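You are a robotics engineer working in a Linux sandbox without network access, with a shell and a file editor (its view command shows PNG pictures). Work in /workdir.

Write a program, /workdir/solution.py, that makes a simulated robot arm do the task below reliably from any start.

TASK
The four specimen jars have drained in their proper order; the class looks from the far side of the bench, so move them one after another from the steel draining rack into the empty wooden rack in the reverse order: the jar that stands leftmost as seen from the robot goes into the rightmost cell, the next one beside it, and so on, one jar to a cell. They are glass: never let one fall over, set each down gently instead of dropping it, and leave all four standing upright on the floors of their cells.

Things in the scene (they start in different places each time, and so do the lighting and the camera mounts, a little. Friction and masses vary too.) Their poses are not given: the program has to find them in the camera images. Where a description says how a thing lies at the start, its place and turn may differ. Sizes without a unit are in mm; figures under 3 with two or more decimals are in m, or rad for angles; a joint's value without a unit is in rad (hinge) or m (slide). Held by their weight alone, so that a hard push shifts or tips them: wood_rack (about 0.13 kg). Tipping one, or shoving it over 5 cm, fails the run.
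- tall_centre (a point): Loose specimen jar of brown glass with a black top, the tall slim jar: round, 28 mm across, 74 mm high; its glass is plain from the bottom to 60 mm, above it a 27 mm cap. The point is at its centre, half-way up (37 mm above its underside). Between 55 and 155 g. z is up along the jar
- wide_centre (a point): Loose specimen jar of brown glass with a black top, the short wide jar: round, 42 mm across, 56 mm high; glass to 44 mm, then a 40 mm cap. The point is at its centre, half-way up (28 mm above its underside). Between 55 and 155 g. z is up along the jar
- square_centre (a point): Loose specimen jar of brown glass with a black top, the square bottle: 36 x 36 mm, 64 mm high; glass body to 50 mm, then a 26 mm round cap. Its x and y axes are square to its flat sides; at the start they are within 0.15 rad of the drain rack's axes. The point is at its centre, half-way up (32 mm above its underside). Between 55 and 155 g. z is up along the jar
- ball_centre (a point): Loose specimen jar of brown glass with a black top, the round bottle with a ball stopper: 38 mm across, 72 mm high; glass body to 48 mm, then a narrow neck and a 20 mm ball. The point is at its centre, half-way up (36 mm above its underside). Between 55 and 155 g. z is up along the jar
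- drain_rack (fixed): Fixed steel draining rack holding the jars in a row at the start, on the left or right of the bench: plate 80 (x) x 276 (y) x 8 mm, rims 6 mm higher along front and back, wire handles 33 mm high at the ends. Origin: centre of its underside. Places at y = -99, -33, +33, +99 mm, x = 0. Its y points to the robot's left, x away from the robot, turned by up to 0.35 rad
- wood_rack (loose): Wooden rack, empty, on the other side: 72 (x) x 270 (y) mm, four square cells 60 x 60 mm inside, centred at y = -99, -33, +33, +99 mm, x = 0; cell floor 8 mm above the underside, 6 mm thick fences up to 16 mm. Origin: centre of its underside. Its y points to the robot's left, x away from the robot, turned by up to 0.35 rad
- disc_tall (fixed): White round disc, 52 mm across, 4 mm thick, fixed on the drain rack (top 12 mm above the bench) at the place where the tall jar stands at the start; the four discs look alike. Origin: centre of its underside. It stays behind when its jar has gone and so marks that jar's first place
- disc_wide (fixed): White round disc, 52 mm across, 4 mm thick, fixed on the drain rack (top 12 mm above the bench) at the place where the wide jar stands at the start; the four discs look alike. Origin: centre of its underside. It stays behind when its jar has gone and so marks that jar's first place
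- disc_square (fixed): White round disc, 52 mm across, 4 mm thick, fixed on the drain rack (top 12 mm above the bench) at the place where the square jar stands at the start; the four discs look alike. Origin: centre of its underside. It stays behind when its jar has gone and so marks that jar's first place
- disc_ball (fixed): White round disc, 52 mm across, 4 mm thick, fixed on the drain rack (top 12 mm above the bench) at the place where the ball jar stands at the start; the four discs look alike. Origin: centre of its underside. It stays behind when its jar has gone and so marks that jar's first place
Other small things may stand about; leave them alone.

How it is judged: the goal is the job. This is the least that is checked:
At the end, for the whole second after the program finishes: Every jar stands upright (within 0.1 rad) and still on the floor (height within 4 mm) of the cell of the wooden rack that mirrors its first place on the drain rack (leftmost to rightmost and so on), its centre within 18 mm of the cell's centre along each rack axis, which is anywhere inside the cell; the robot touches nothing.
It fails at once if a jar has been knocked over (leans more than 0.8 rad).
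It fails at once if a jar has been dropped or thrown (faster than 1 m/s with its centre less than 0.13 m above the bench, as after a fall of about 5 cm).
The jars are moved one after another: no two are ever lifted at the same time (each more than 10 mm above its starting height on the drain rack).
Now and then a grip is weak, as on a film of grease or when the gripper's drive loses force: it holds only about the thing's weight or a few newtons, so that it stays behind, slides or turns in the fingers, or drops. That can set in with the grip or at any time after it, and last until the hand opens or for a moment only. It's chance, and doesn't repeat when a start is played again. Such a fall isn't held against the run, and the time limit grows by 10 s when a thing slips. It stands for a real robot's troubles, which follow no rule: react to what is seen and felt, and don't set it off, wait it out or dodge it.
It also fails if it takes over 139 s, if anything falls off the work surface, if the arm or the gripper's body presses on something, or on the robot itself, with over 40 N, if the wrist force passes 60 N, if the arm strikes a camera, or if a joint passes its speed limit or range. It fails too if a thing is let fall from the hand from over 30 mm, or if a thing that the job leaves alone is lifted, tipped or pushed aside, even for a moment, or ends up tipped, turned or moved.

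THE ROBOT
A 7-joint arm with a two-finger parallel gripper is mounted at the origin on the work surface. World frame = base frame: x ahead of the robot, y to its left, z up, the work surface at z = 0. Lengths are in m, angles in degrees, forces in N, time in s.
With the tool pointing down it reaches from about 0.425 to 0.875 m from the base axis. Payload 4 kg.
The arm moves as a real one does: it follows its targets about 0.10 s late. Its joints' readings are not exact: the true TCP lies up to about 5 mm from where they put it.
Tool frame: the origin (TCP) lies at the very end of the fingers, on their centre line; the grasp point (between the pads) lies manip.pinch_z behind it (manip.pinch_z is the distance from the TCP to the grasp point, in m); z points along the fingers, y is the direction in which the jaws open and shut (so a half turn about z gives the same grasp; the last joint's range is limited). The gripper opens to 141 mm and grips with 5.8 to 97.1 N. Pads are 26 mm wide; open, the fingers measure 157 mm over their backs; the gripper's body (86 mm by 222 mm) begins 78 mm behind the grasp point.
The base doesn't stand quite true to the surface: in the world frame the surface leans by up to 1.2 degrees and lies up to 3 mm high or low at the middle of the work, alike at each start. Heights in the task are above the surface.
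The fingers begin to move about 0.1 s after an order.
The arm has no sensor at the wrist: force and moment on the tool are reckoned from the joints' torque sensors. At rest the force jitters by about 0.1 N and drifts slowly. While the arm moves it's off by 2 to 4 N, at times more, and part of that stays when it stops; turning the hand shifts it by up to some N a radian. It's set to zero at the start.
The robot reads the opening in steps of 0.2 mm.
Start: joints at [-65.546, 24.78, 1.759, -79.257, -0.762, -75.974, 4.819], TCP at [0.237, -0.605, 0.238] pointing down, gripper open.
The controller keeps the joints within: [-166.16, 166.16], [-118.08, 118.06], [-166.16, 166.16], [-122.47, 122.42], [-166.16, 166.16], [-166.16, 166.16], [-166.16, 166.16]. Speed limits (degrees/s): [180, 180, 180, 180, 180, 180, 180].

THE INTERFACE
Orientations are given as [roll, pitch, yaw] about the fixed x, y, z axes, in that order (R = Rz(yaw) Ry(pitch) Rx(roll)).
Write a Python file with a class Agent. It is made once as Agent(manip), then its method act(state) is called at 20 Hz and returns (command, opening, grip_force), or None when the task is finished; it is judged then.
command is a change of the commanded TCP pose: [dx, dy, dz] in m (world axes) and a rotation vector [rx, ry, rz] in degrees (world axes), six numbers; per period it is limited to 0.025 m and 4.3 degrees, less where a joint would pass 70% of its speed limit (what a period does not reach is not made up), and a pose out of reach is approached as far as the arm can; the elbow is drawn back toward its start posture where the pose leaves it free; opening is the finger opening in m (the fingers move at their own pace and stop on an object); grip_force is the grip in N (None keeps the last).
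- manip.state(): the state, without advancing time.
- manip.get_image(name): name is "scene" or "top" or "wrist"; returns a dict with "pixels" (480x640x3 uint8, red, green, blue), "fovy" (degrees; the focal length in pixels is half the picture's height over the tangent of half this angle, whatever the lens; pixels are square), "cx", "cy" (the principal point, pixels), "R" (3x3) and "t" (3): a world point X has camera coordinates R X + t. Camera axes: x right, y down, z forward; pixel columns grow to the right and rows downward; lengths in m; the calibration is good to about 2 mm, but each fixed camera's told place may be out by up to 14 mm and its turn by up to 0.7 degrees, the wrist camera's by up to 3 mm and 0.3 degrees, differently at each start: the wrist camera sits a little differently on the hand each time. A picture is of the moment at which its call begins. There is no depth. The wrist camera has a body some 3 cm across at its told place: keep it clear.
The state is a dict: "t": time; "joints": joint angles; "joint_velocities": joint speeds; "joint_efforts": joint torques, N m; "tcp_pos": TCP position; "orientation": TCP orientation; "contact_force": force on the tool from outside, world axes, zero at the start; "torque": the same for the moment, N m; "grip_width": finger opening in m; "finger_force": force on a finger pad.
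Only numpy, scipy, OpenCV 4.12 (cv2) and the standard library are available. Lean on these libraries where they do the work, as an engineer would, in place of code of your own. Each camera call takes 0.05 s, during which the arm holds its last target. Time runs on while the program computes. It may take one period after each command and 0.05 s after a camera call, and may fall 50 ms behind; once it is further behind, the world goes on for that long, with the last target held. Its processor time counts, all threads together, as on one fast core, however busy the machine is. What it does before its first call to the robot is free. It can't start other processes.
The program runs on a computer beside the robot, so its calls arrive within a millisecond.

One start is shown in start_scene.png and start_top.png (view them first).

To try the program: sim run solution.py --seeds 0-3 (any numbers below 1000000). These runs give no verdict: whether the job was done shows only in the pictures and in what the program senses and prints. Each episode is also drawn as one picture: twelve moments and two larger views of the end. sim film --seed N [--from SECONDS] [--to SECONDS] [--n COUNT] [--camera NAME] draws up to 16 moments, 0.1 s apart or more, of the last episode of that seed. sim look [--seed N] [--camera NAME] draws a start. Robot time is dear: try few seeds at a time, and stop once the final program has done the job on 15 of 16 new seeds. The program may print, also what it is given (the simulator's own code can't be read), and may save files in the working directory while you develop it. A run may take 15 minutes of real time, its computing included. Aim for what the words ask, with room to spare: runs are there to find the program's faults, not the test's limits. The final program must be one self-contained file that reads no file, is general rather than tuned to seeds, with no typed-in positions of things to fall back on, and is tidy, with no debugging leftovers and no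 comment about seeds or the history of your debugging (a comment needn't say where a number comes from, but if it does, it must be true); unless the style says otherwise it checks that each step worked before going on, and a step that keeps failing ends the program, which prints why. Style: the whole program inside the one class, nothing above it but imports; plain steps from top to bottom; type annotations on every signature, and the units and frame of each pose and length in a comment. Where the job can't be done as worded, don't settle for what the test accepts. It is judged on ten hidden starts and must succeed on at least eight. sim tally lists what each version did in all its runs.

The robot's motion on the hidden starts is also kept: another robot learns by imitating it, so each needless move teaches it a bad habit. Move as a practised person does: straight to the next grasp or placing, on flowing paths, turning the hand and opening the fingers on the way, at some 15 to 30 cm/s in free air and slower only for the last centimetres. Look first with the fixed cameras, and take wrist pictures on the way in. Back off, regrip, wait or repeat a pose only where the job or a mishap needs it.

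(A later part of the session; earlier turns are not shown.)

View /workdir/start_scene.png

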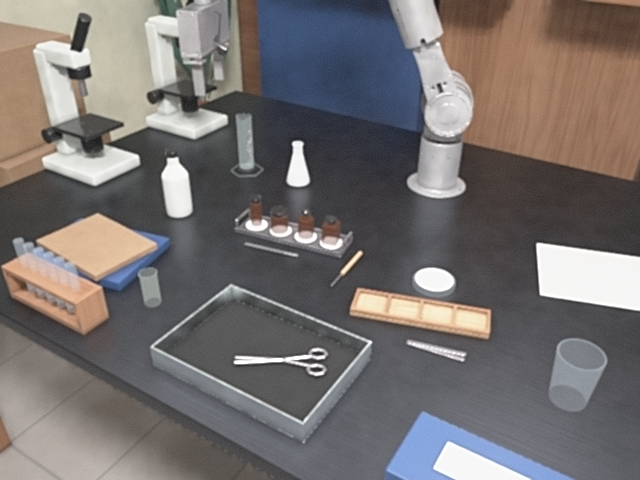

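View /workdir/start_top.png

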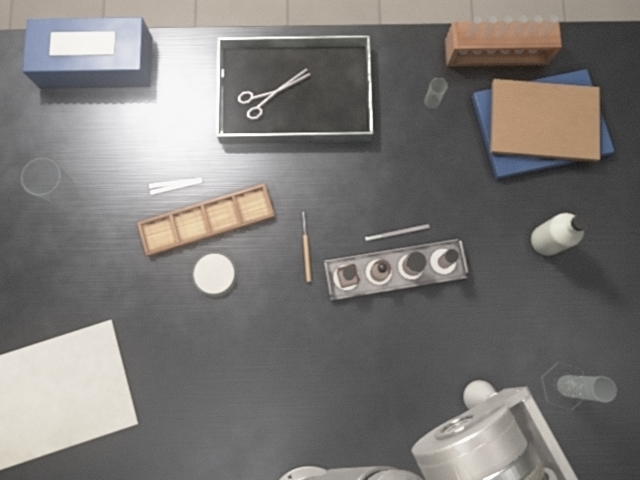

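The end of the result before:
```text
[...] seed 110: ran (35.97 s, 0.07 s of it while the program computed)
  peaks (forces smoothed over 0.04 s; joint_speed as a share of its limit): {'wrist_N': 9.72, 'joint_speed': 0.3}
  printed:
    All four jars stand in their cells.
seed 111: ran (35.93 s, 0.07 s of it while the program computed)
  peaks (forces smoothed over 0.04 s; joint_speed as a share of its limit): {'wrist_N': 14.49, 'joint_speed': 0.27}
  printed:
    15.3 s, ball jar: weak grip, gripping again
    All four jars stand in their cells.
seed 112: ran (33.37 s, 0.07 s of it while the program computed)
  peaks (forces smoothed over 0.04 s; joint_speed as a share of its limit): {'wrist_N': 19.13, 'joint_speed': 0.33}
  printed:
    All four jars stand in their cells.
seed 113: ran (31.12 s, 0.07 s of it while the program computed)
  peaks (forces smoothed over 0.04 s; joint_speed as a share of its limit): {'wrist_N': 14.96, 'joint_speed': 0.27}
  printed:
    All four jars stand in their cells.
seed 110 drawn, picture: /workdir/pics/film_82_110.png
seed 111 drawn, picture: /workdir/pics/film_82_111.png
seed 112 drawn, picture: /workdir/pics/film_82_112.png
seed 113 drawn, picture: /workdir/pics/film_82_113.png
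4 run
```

```bash
cd /workdir && cat > ends.py <<'E'
import sys,cv2,glob,os,numpy as np
t=[]
for s in sys.argv[1:]:
    f=max(glob.glob(f'pics/film_*_{s}.png'),key=os.path.getmtime); im=cv2.imread(f)
    r=np.hstack([cv2.resize(im[30:200,:300],None,fx=450/170,fy=450/170,interpolation=cv2.INTER_CUBIC)[:450,200:680],im[675:1125,150:450],im[675:1125,600:]])[:380]
    cv2.putText(r,s,(5,25),0,.8,(0,255,255),2); t.append(r)
cv2.imwrite('a.png',np.vstack(t))
E
python3 ends.py 105 110 111 112 113
```

View /workdir/a.png

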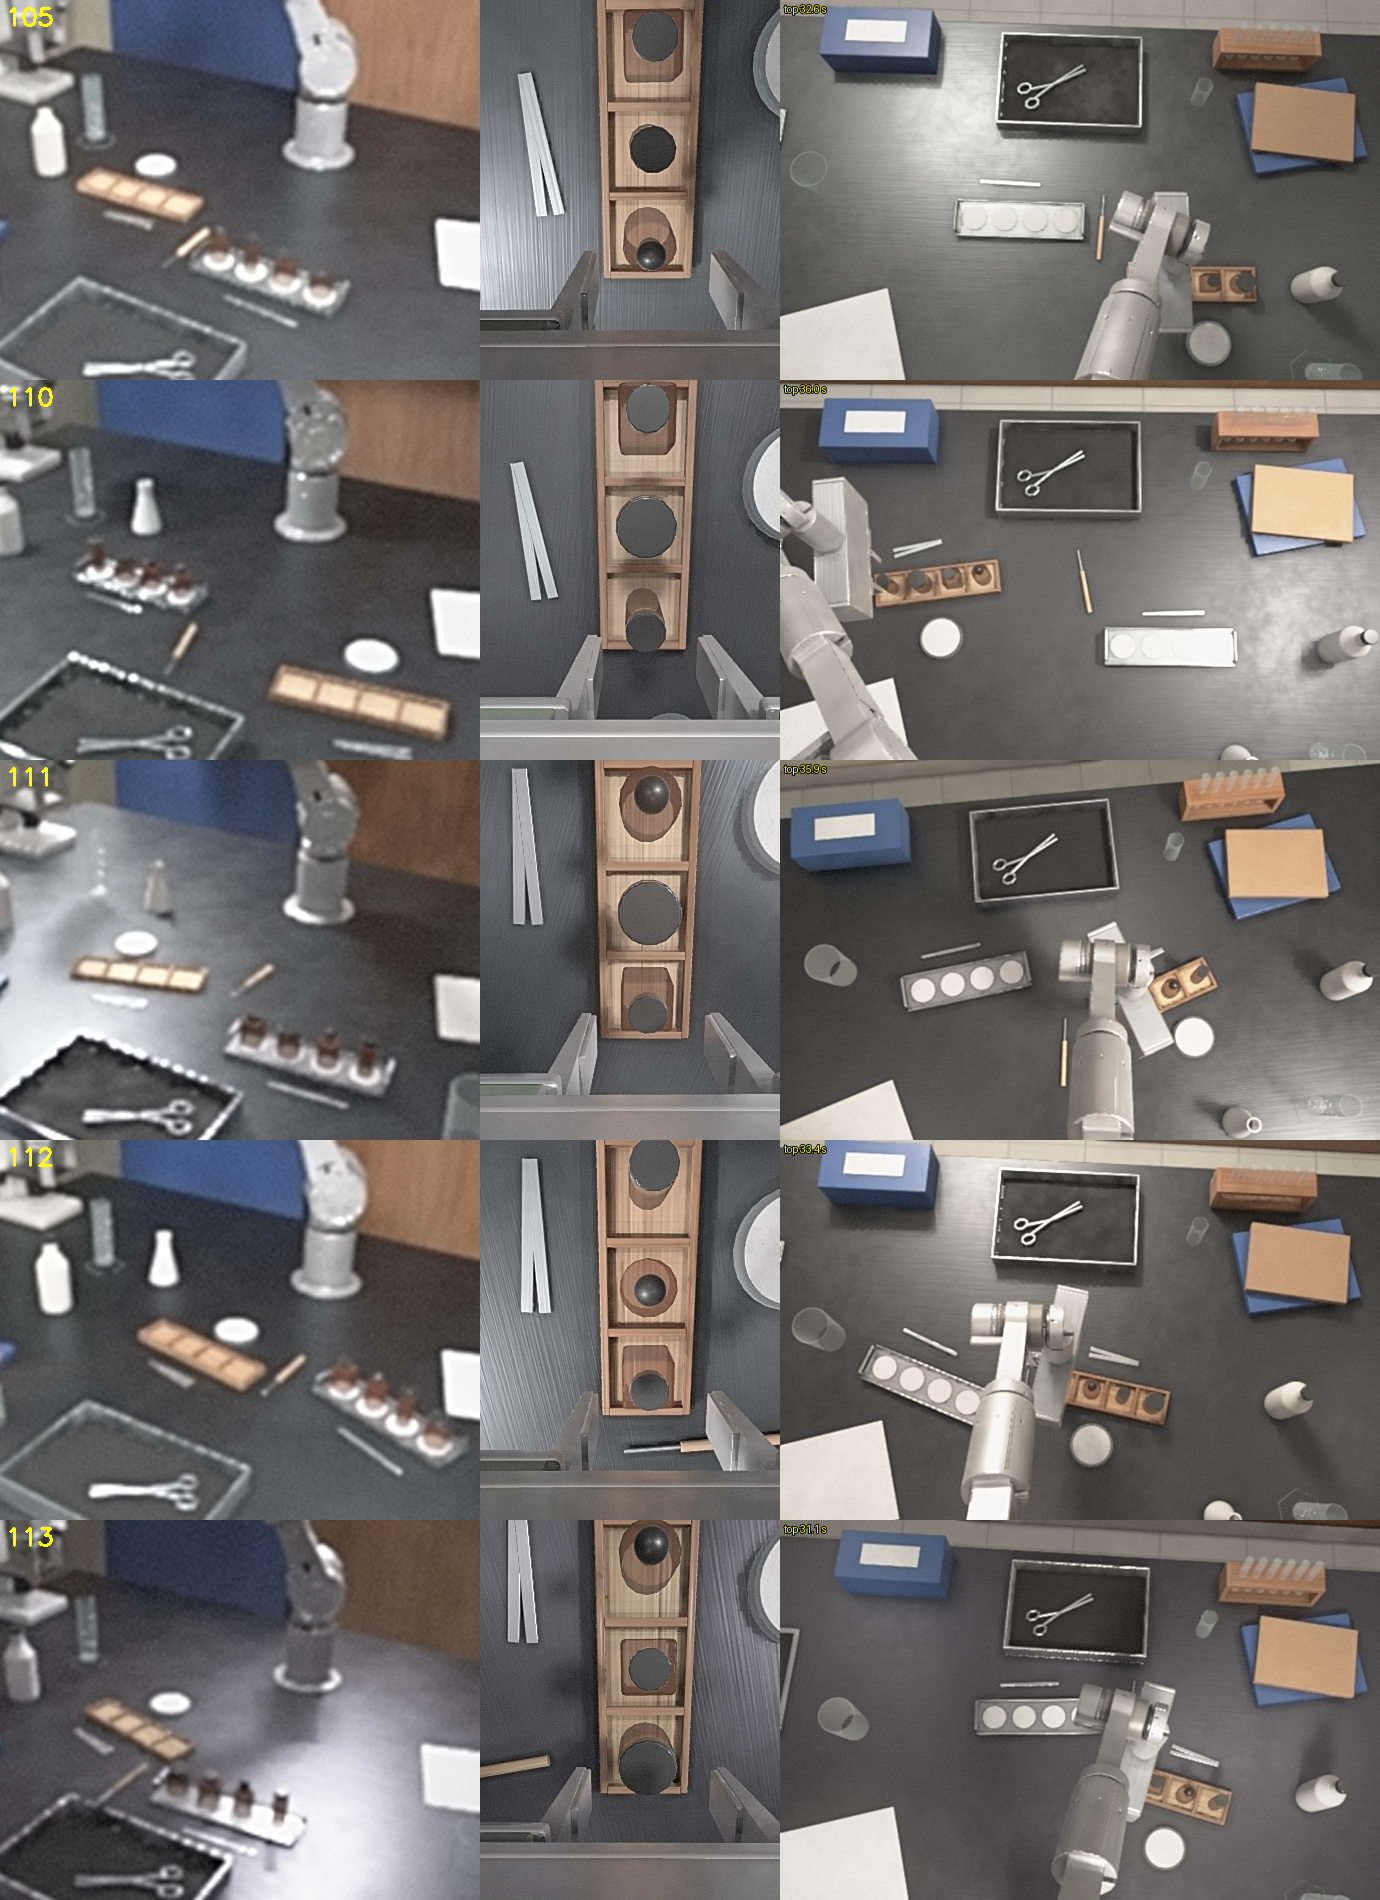

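```bash
cd /workdir && sim run solution.py --seeds 114-117 | grep -v drawn; python3 ends.py 114 115 116 117; sim tally | tail -1
```

View /workdir/a.png

```text
seed 114: ran (32.36 s, 0.06 s of it while the program computed)
  peaks (forces smoothed over 0.04 s; joint_speed as a share of its limit): {'wrist_N': 12.82, 'joint_speed': 0.24}
  printed:
    All four jars stand in their cells.
seed 115: ran (37.97 s, 0.07 s of it while the program computed)
  peaks (forces smoothed over 0.04 s; joint_speed as a share of its limit): {'wrist_N': 13.43, 'joint_speed': 0.25}
  printed:
    All four jars stand in their cells.
seed 116: ran (31.92 s, 0.07 s of it while the program computed)
  peaks (forces smoothed over 0.04 s; joint_speed as a share of its limit): {'wrist_N': 14.06, 'joint_speed': 0.27}
  printed:
    All four jars stand in their cells.
seed 117: ran (33.02 s, 0.07 s of it while the program computed)
  peaks (forces smoothed over 0.04 s; joint_speed as a share of its limit): {'wrist_N': 11.93, 'joint_speed': 0.29}
  printed:
    All four jars stand in their cells.
4 run
version 20, solution.py as it stands: 9 runs, on seeds 105,110-117; peak wrist force 19 N, highest fall 0 mm, largest shift of a thing to be left alone 0 mm
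```

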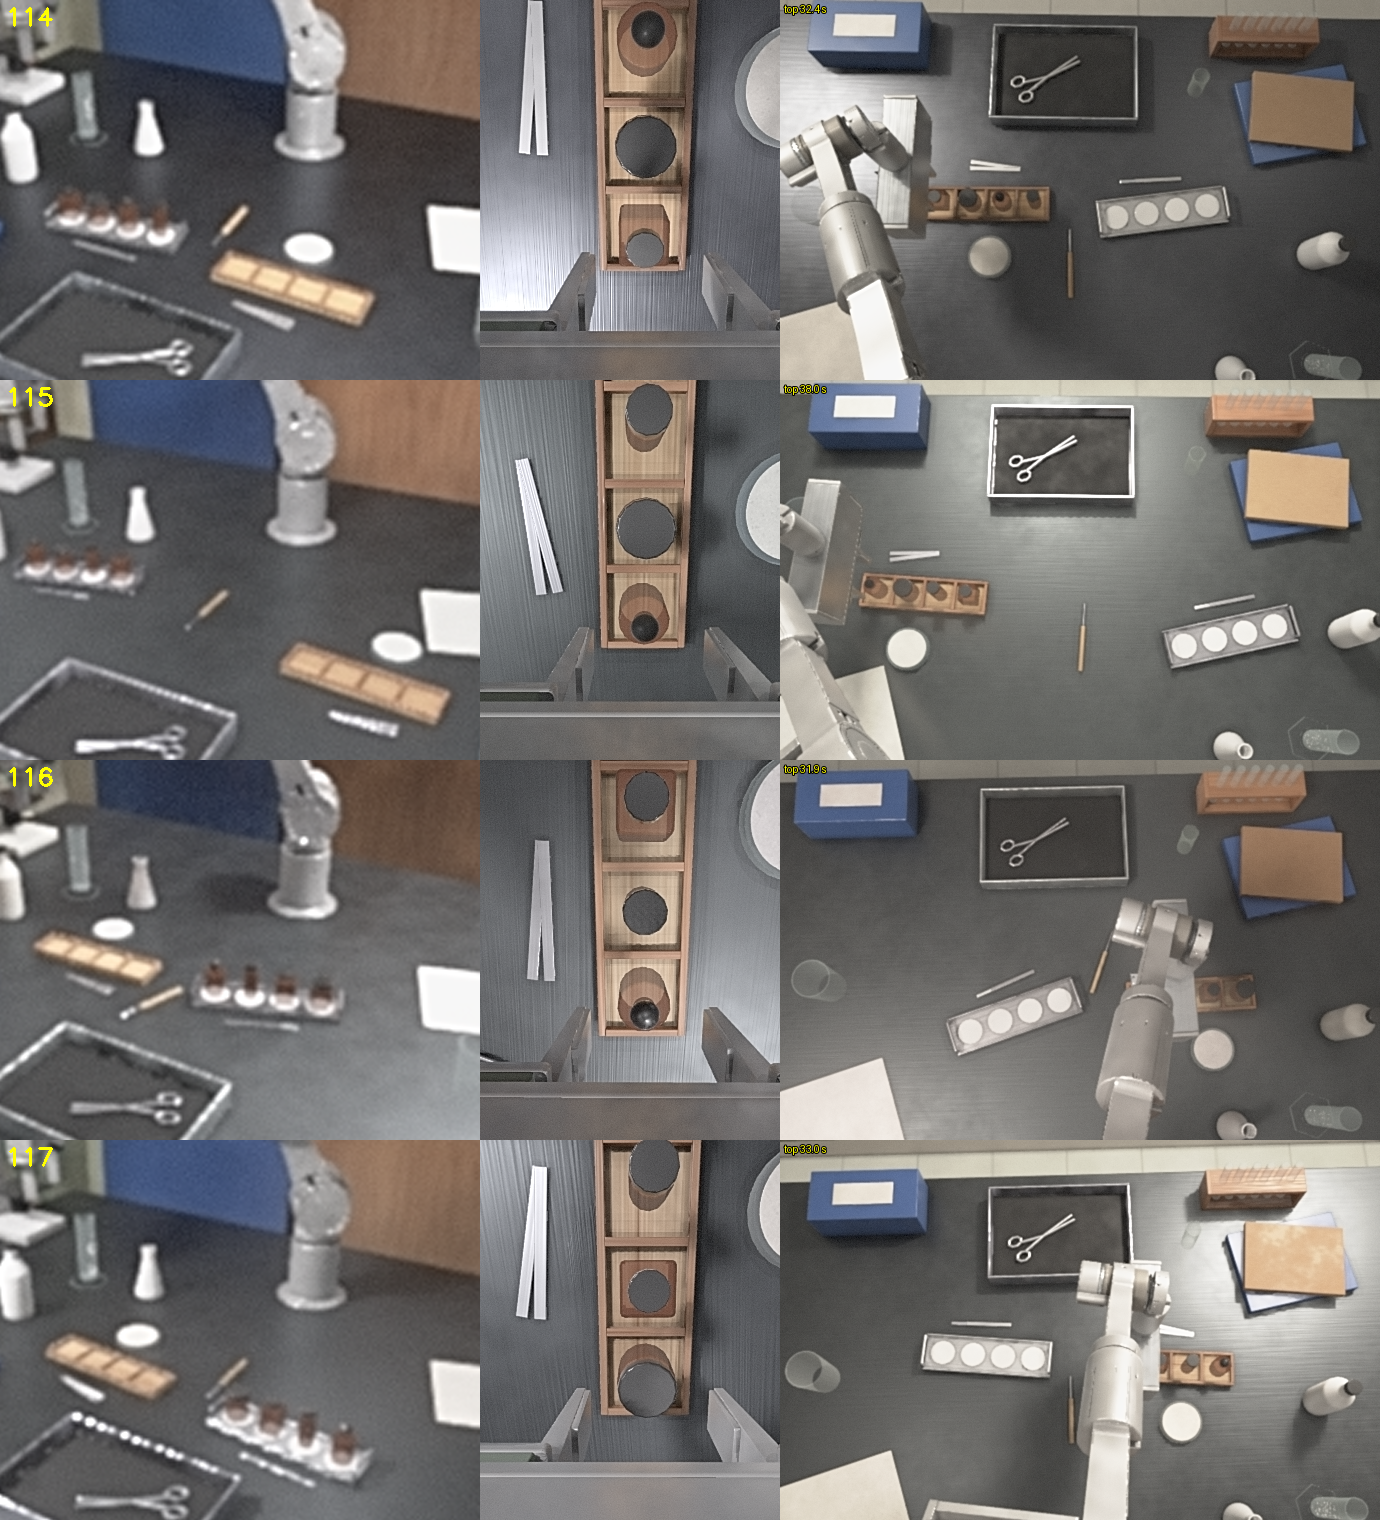

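```bash
cd /workdir && sim run solution.py --seeds 118-121 | grep -v drawn; python3 ends.py 118 119 120 121; sim tally | tail -1
```

View /workdir/a.png

```text
seed 118: ran (31.78 s, 0.08 s of it while the program computed)
  peaks (forces smoothed over 0.04 s; joint_speed as a share of its limit): {'wrist_N': 9.73, 'joint_speed': 0.24}
  printed:
    All four jars stand in their cells.
seed 119: ran (33.92 s, 0.07 s of it while the program computed)
  peaks (forces smoothed over 0.04 s; joint_speed as a share of its limit): {'wrist_N': 10.36, 'joint_speed': 0.31}
  printed:
    All four jars stand in their cells.
seed 120: ran (35.76 s, 0.06 s of it while the program computed)
  peaks (forces smoothed over 0.04 s; joint_speed as a share of its limit): {'wrist_N': 11.57, 'joint_speed': 0.27}
  printed:
    23.4 s, square jar: weak grip, gripping again
    All four jars stand in their cells.
seed 121: ran (33.16 s, 0.06 s of it while the program computed)
  peaks (forces smoothed over 0.04 s; joint_speed as a share of its limit): {'wrist_N': 12.47, 'joint_speed': 0.28}
  printed:
    All four jars stand in their cells.
4 run
version 20, solution.py as it stands: 13 runs, on seeds 105,110-121; peak wrist force 19 N, highest fall 0 mm, largest shift of a thing to be left alone 0 mm
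```

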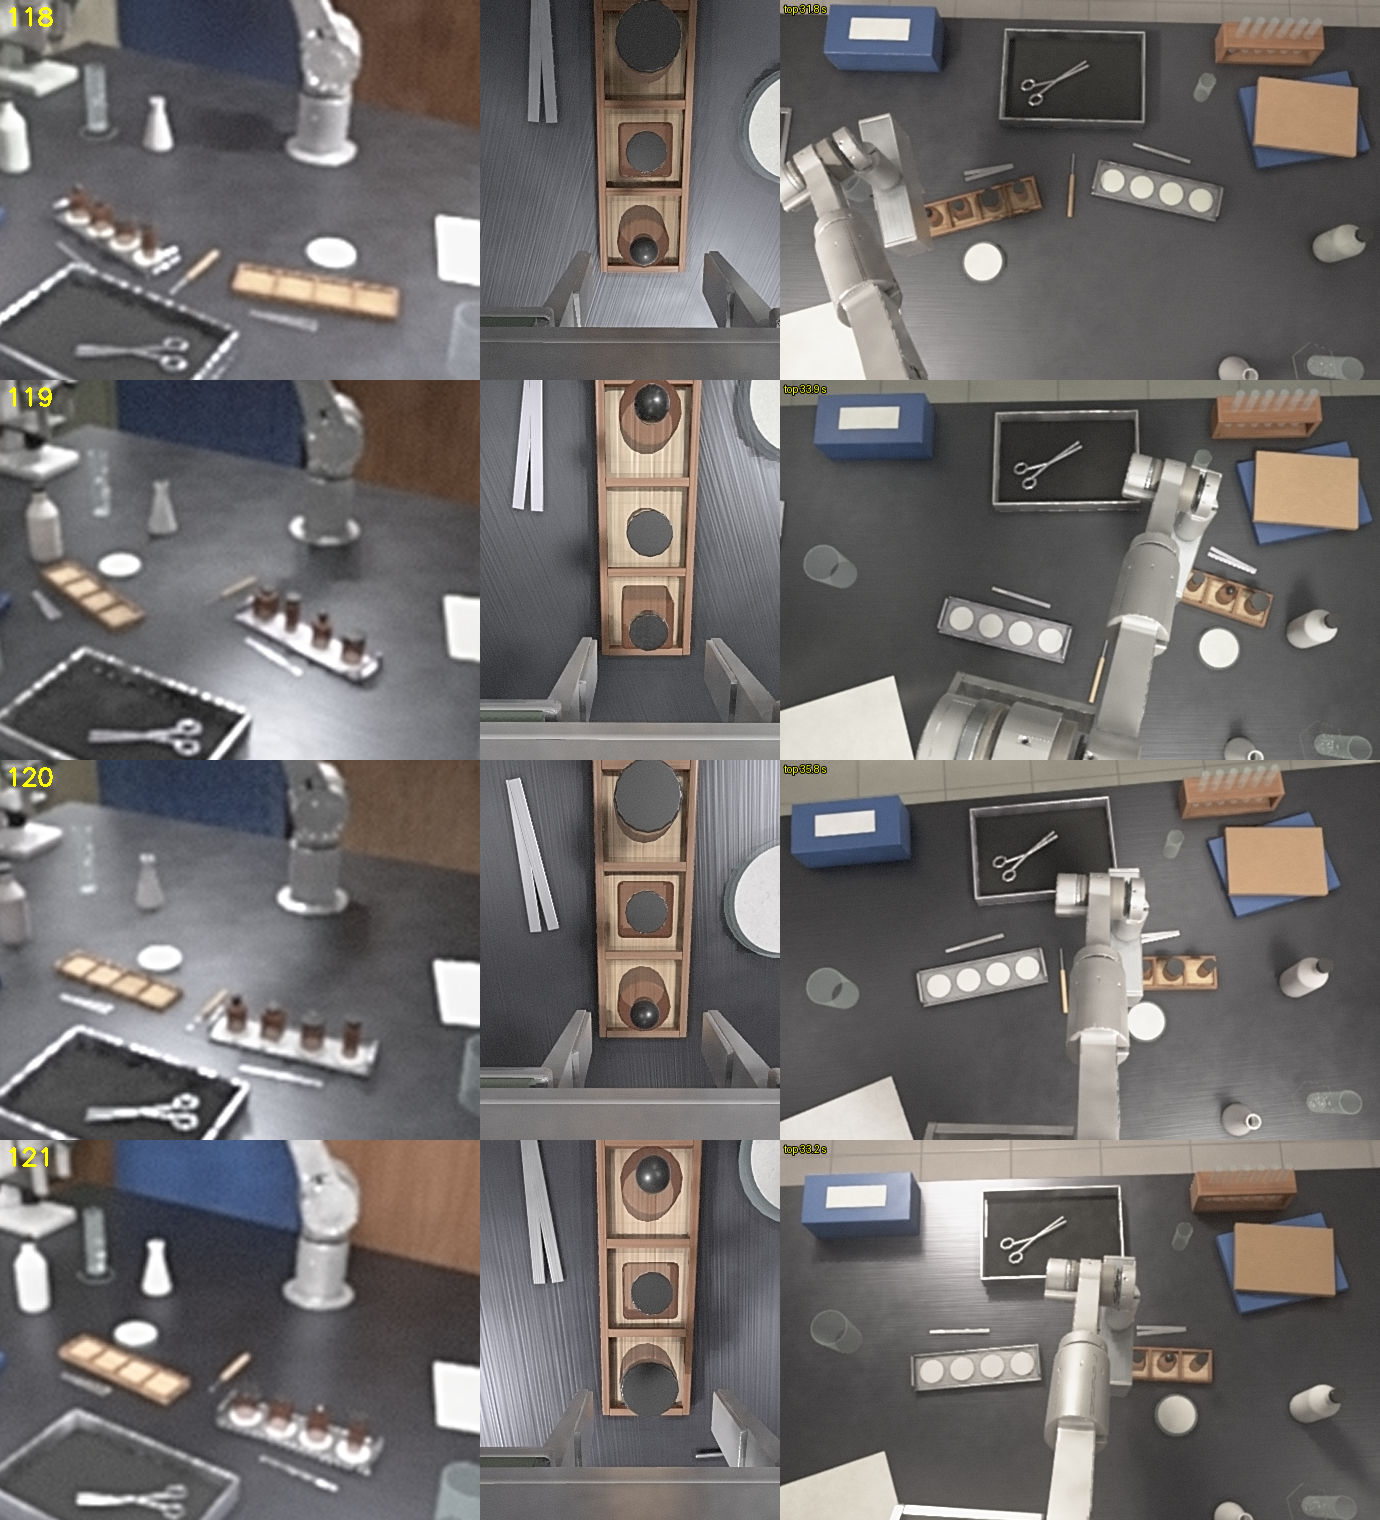

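```bash
cd /workdir && sim run solution.py --seeds 122-125 | grep -v drawn; python3 ends.py 122 123 124 125; sim tally | tail -7
```

View /workdir/a.png

```text
seed 122: ran (34.57 s, 0.07 s of it while the program computed)
  peaks (forces smoothed over 0.04 s; joint_speed as a share of its limit): {'wrist_N': 13.39, 'joint_speed': 0.3}
  printed:
    All four jars stand in their cells.
seed 123: ran (30.72 s, 0.07 s of it while the program computed)
  peaks (forces smoothed over 0.04 s; joint_speed as a share of its limit): {'wrist_N': 10.5, 'joint_speed': 0.28}
  printed:
    All four jars stand in their cells.
seed 124: ran (34.98 s, 0.07 s of it while the program computed)
  peaks (forces smoothed over 0.04 s; joint_speed as a share of its limit): {'wrist_N': 15.12, 'joint_speed': 0.24}
  printed:
    All four jars stand in their cells.
seed 125: ran (34.67 s, 0.07 s of it while the program computed)
  peaks (forces smoothed over 0.04 s; joint_speed as a share of its limit): {'wrist_N': 11.11, 'joint_speed': 0.39}
  printed:
    15.1 s, ball jar: weak grip, gripping again
    All four jars stand in their cells.
4 run
version 14, dev.py: 2 runs, on seeds 21,23; peak wrist force 11 N, highest fall 0 mm, largest shift of a thing to be left alone 0 mm
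version 15, dev.py: 2 runs, on seeds 23-24; peak wrist force 18 N, highest fall 0 mm, largest shift of a thing to be left alone 0 mm
version 16, drop.py: 1 runs, on seeds 25; peak wrist force 35 N, highest fall 78 mm, largest shift of a thing to be left alone 1 mm
version 17, fake.py: 1 runs, on seeds 25; peak wrist force 14 N, highest fall 0 mm, largest shift of a thing to be left alone 0 mm
version 18, solution.py: 8 runs, on seeds 100-107; peak wrist force 18 N, highest fall 0 mm, largest shift of a thing to be left alone 0 mm
version 19, ex.py: 1 runs, on seeds 105; peak wrist force 6 N, highest fall 0 mm, largest shift of a thing to be left alone 0 mm
version 20, solution.py as it stands: 17 runs, on seeds 105,110-125; peak wrist force 19 N, highest fall 0 mm, largest shift of a thing to be left alone 0 mm
```

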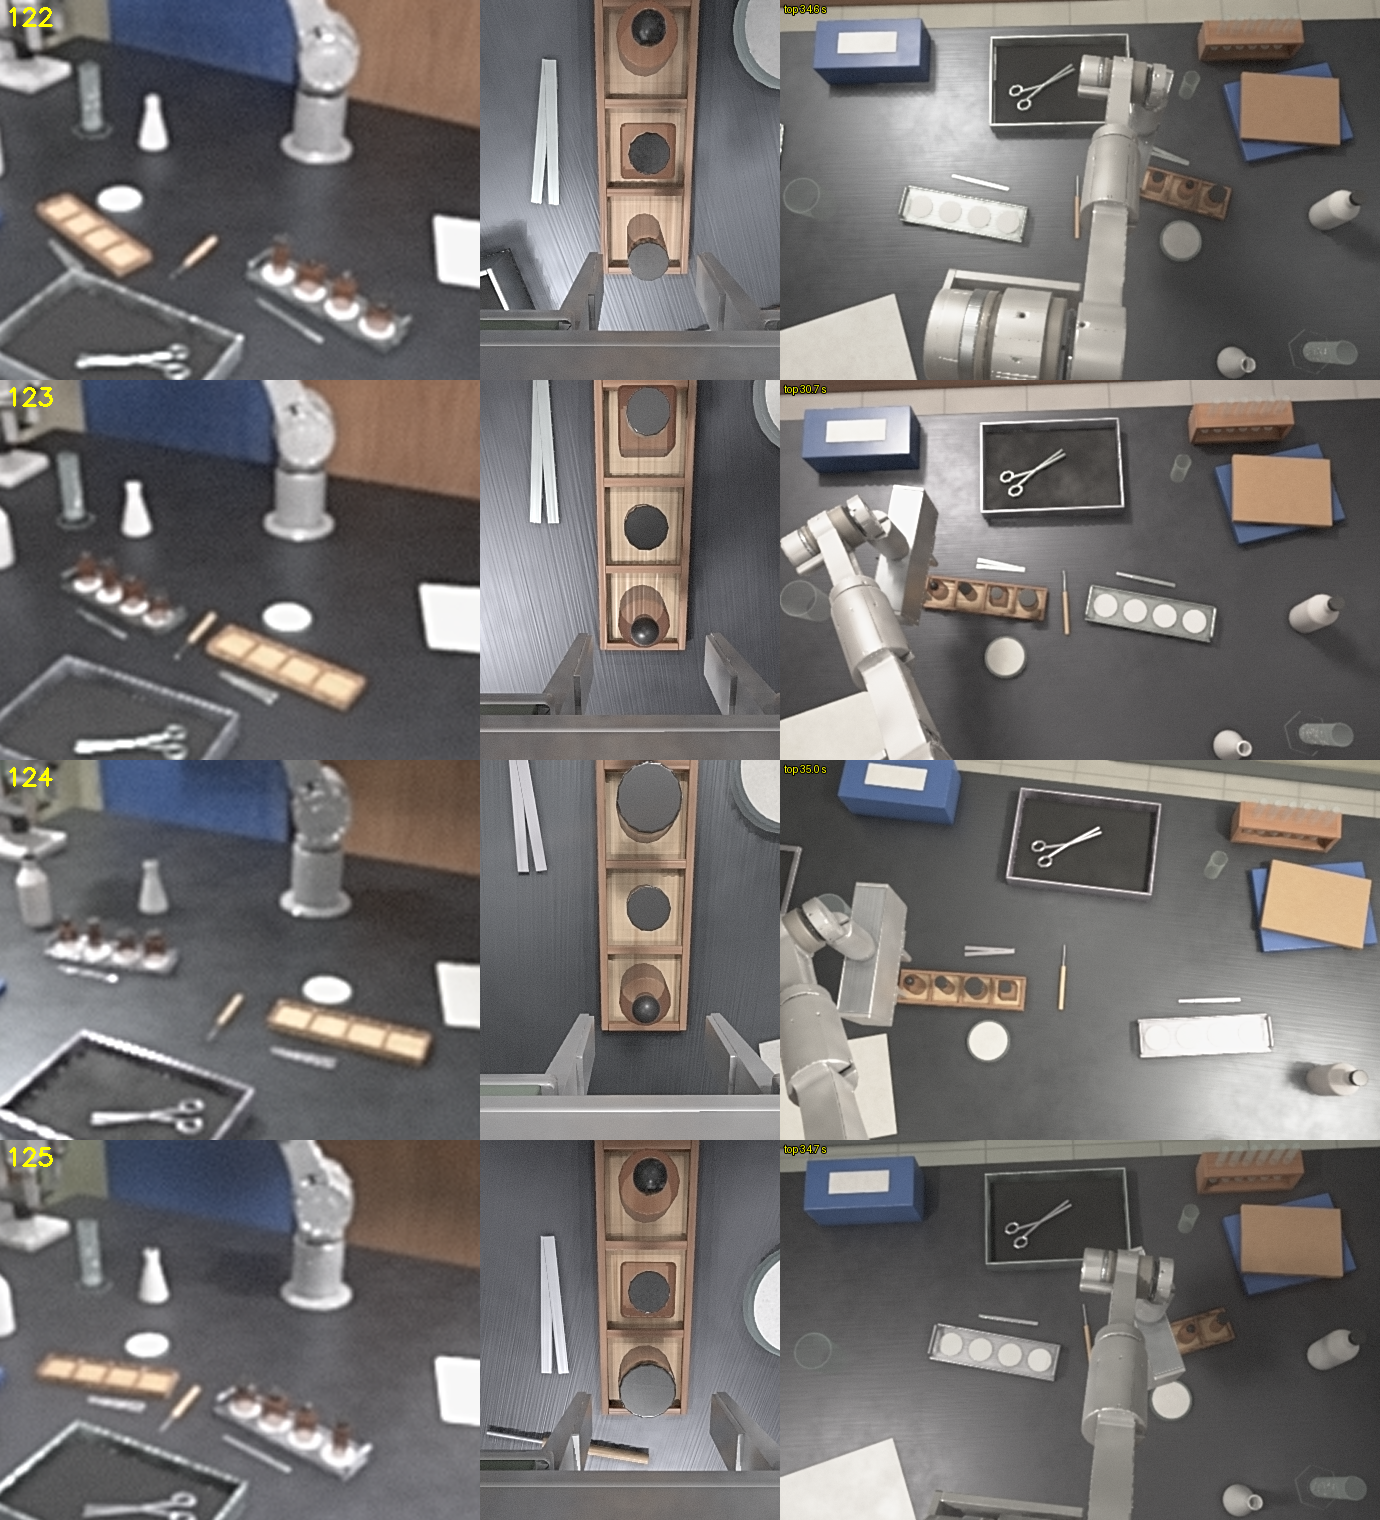

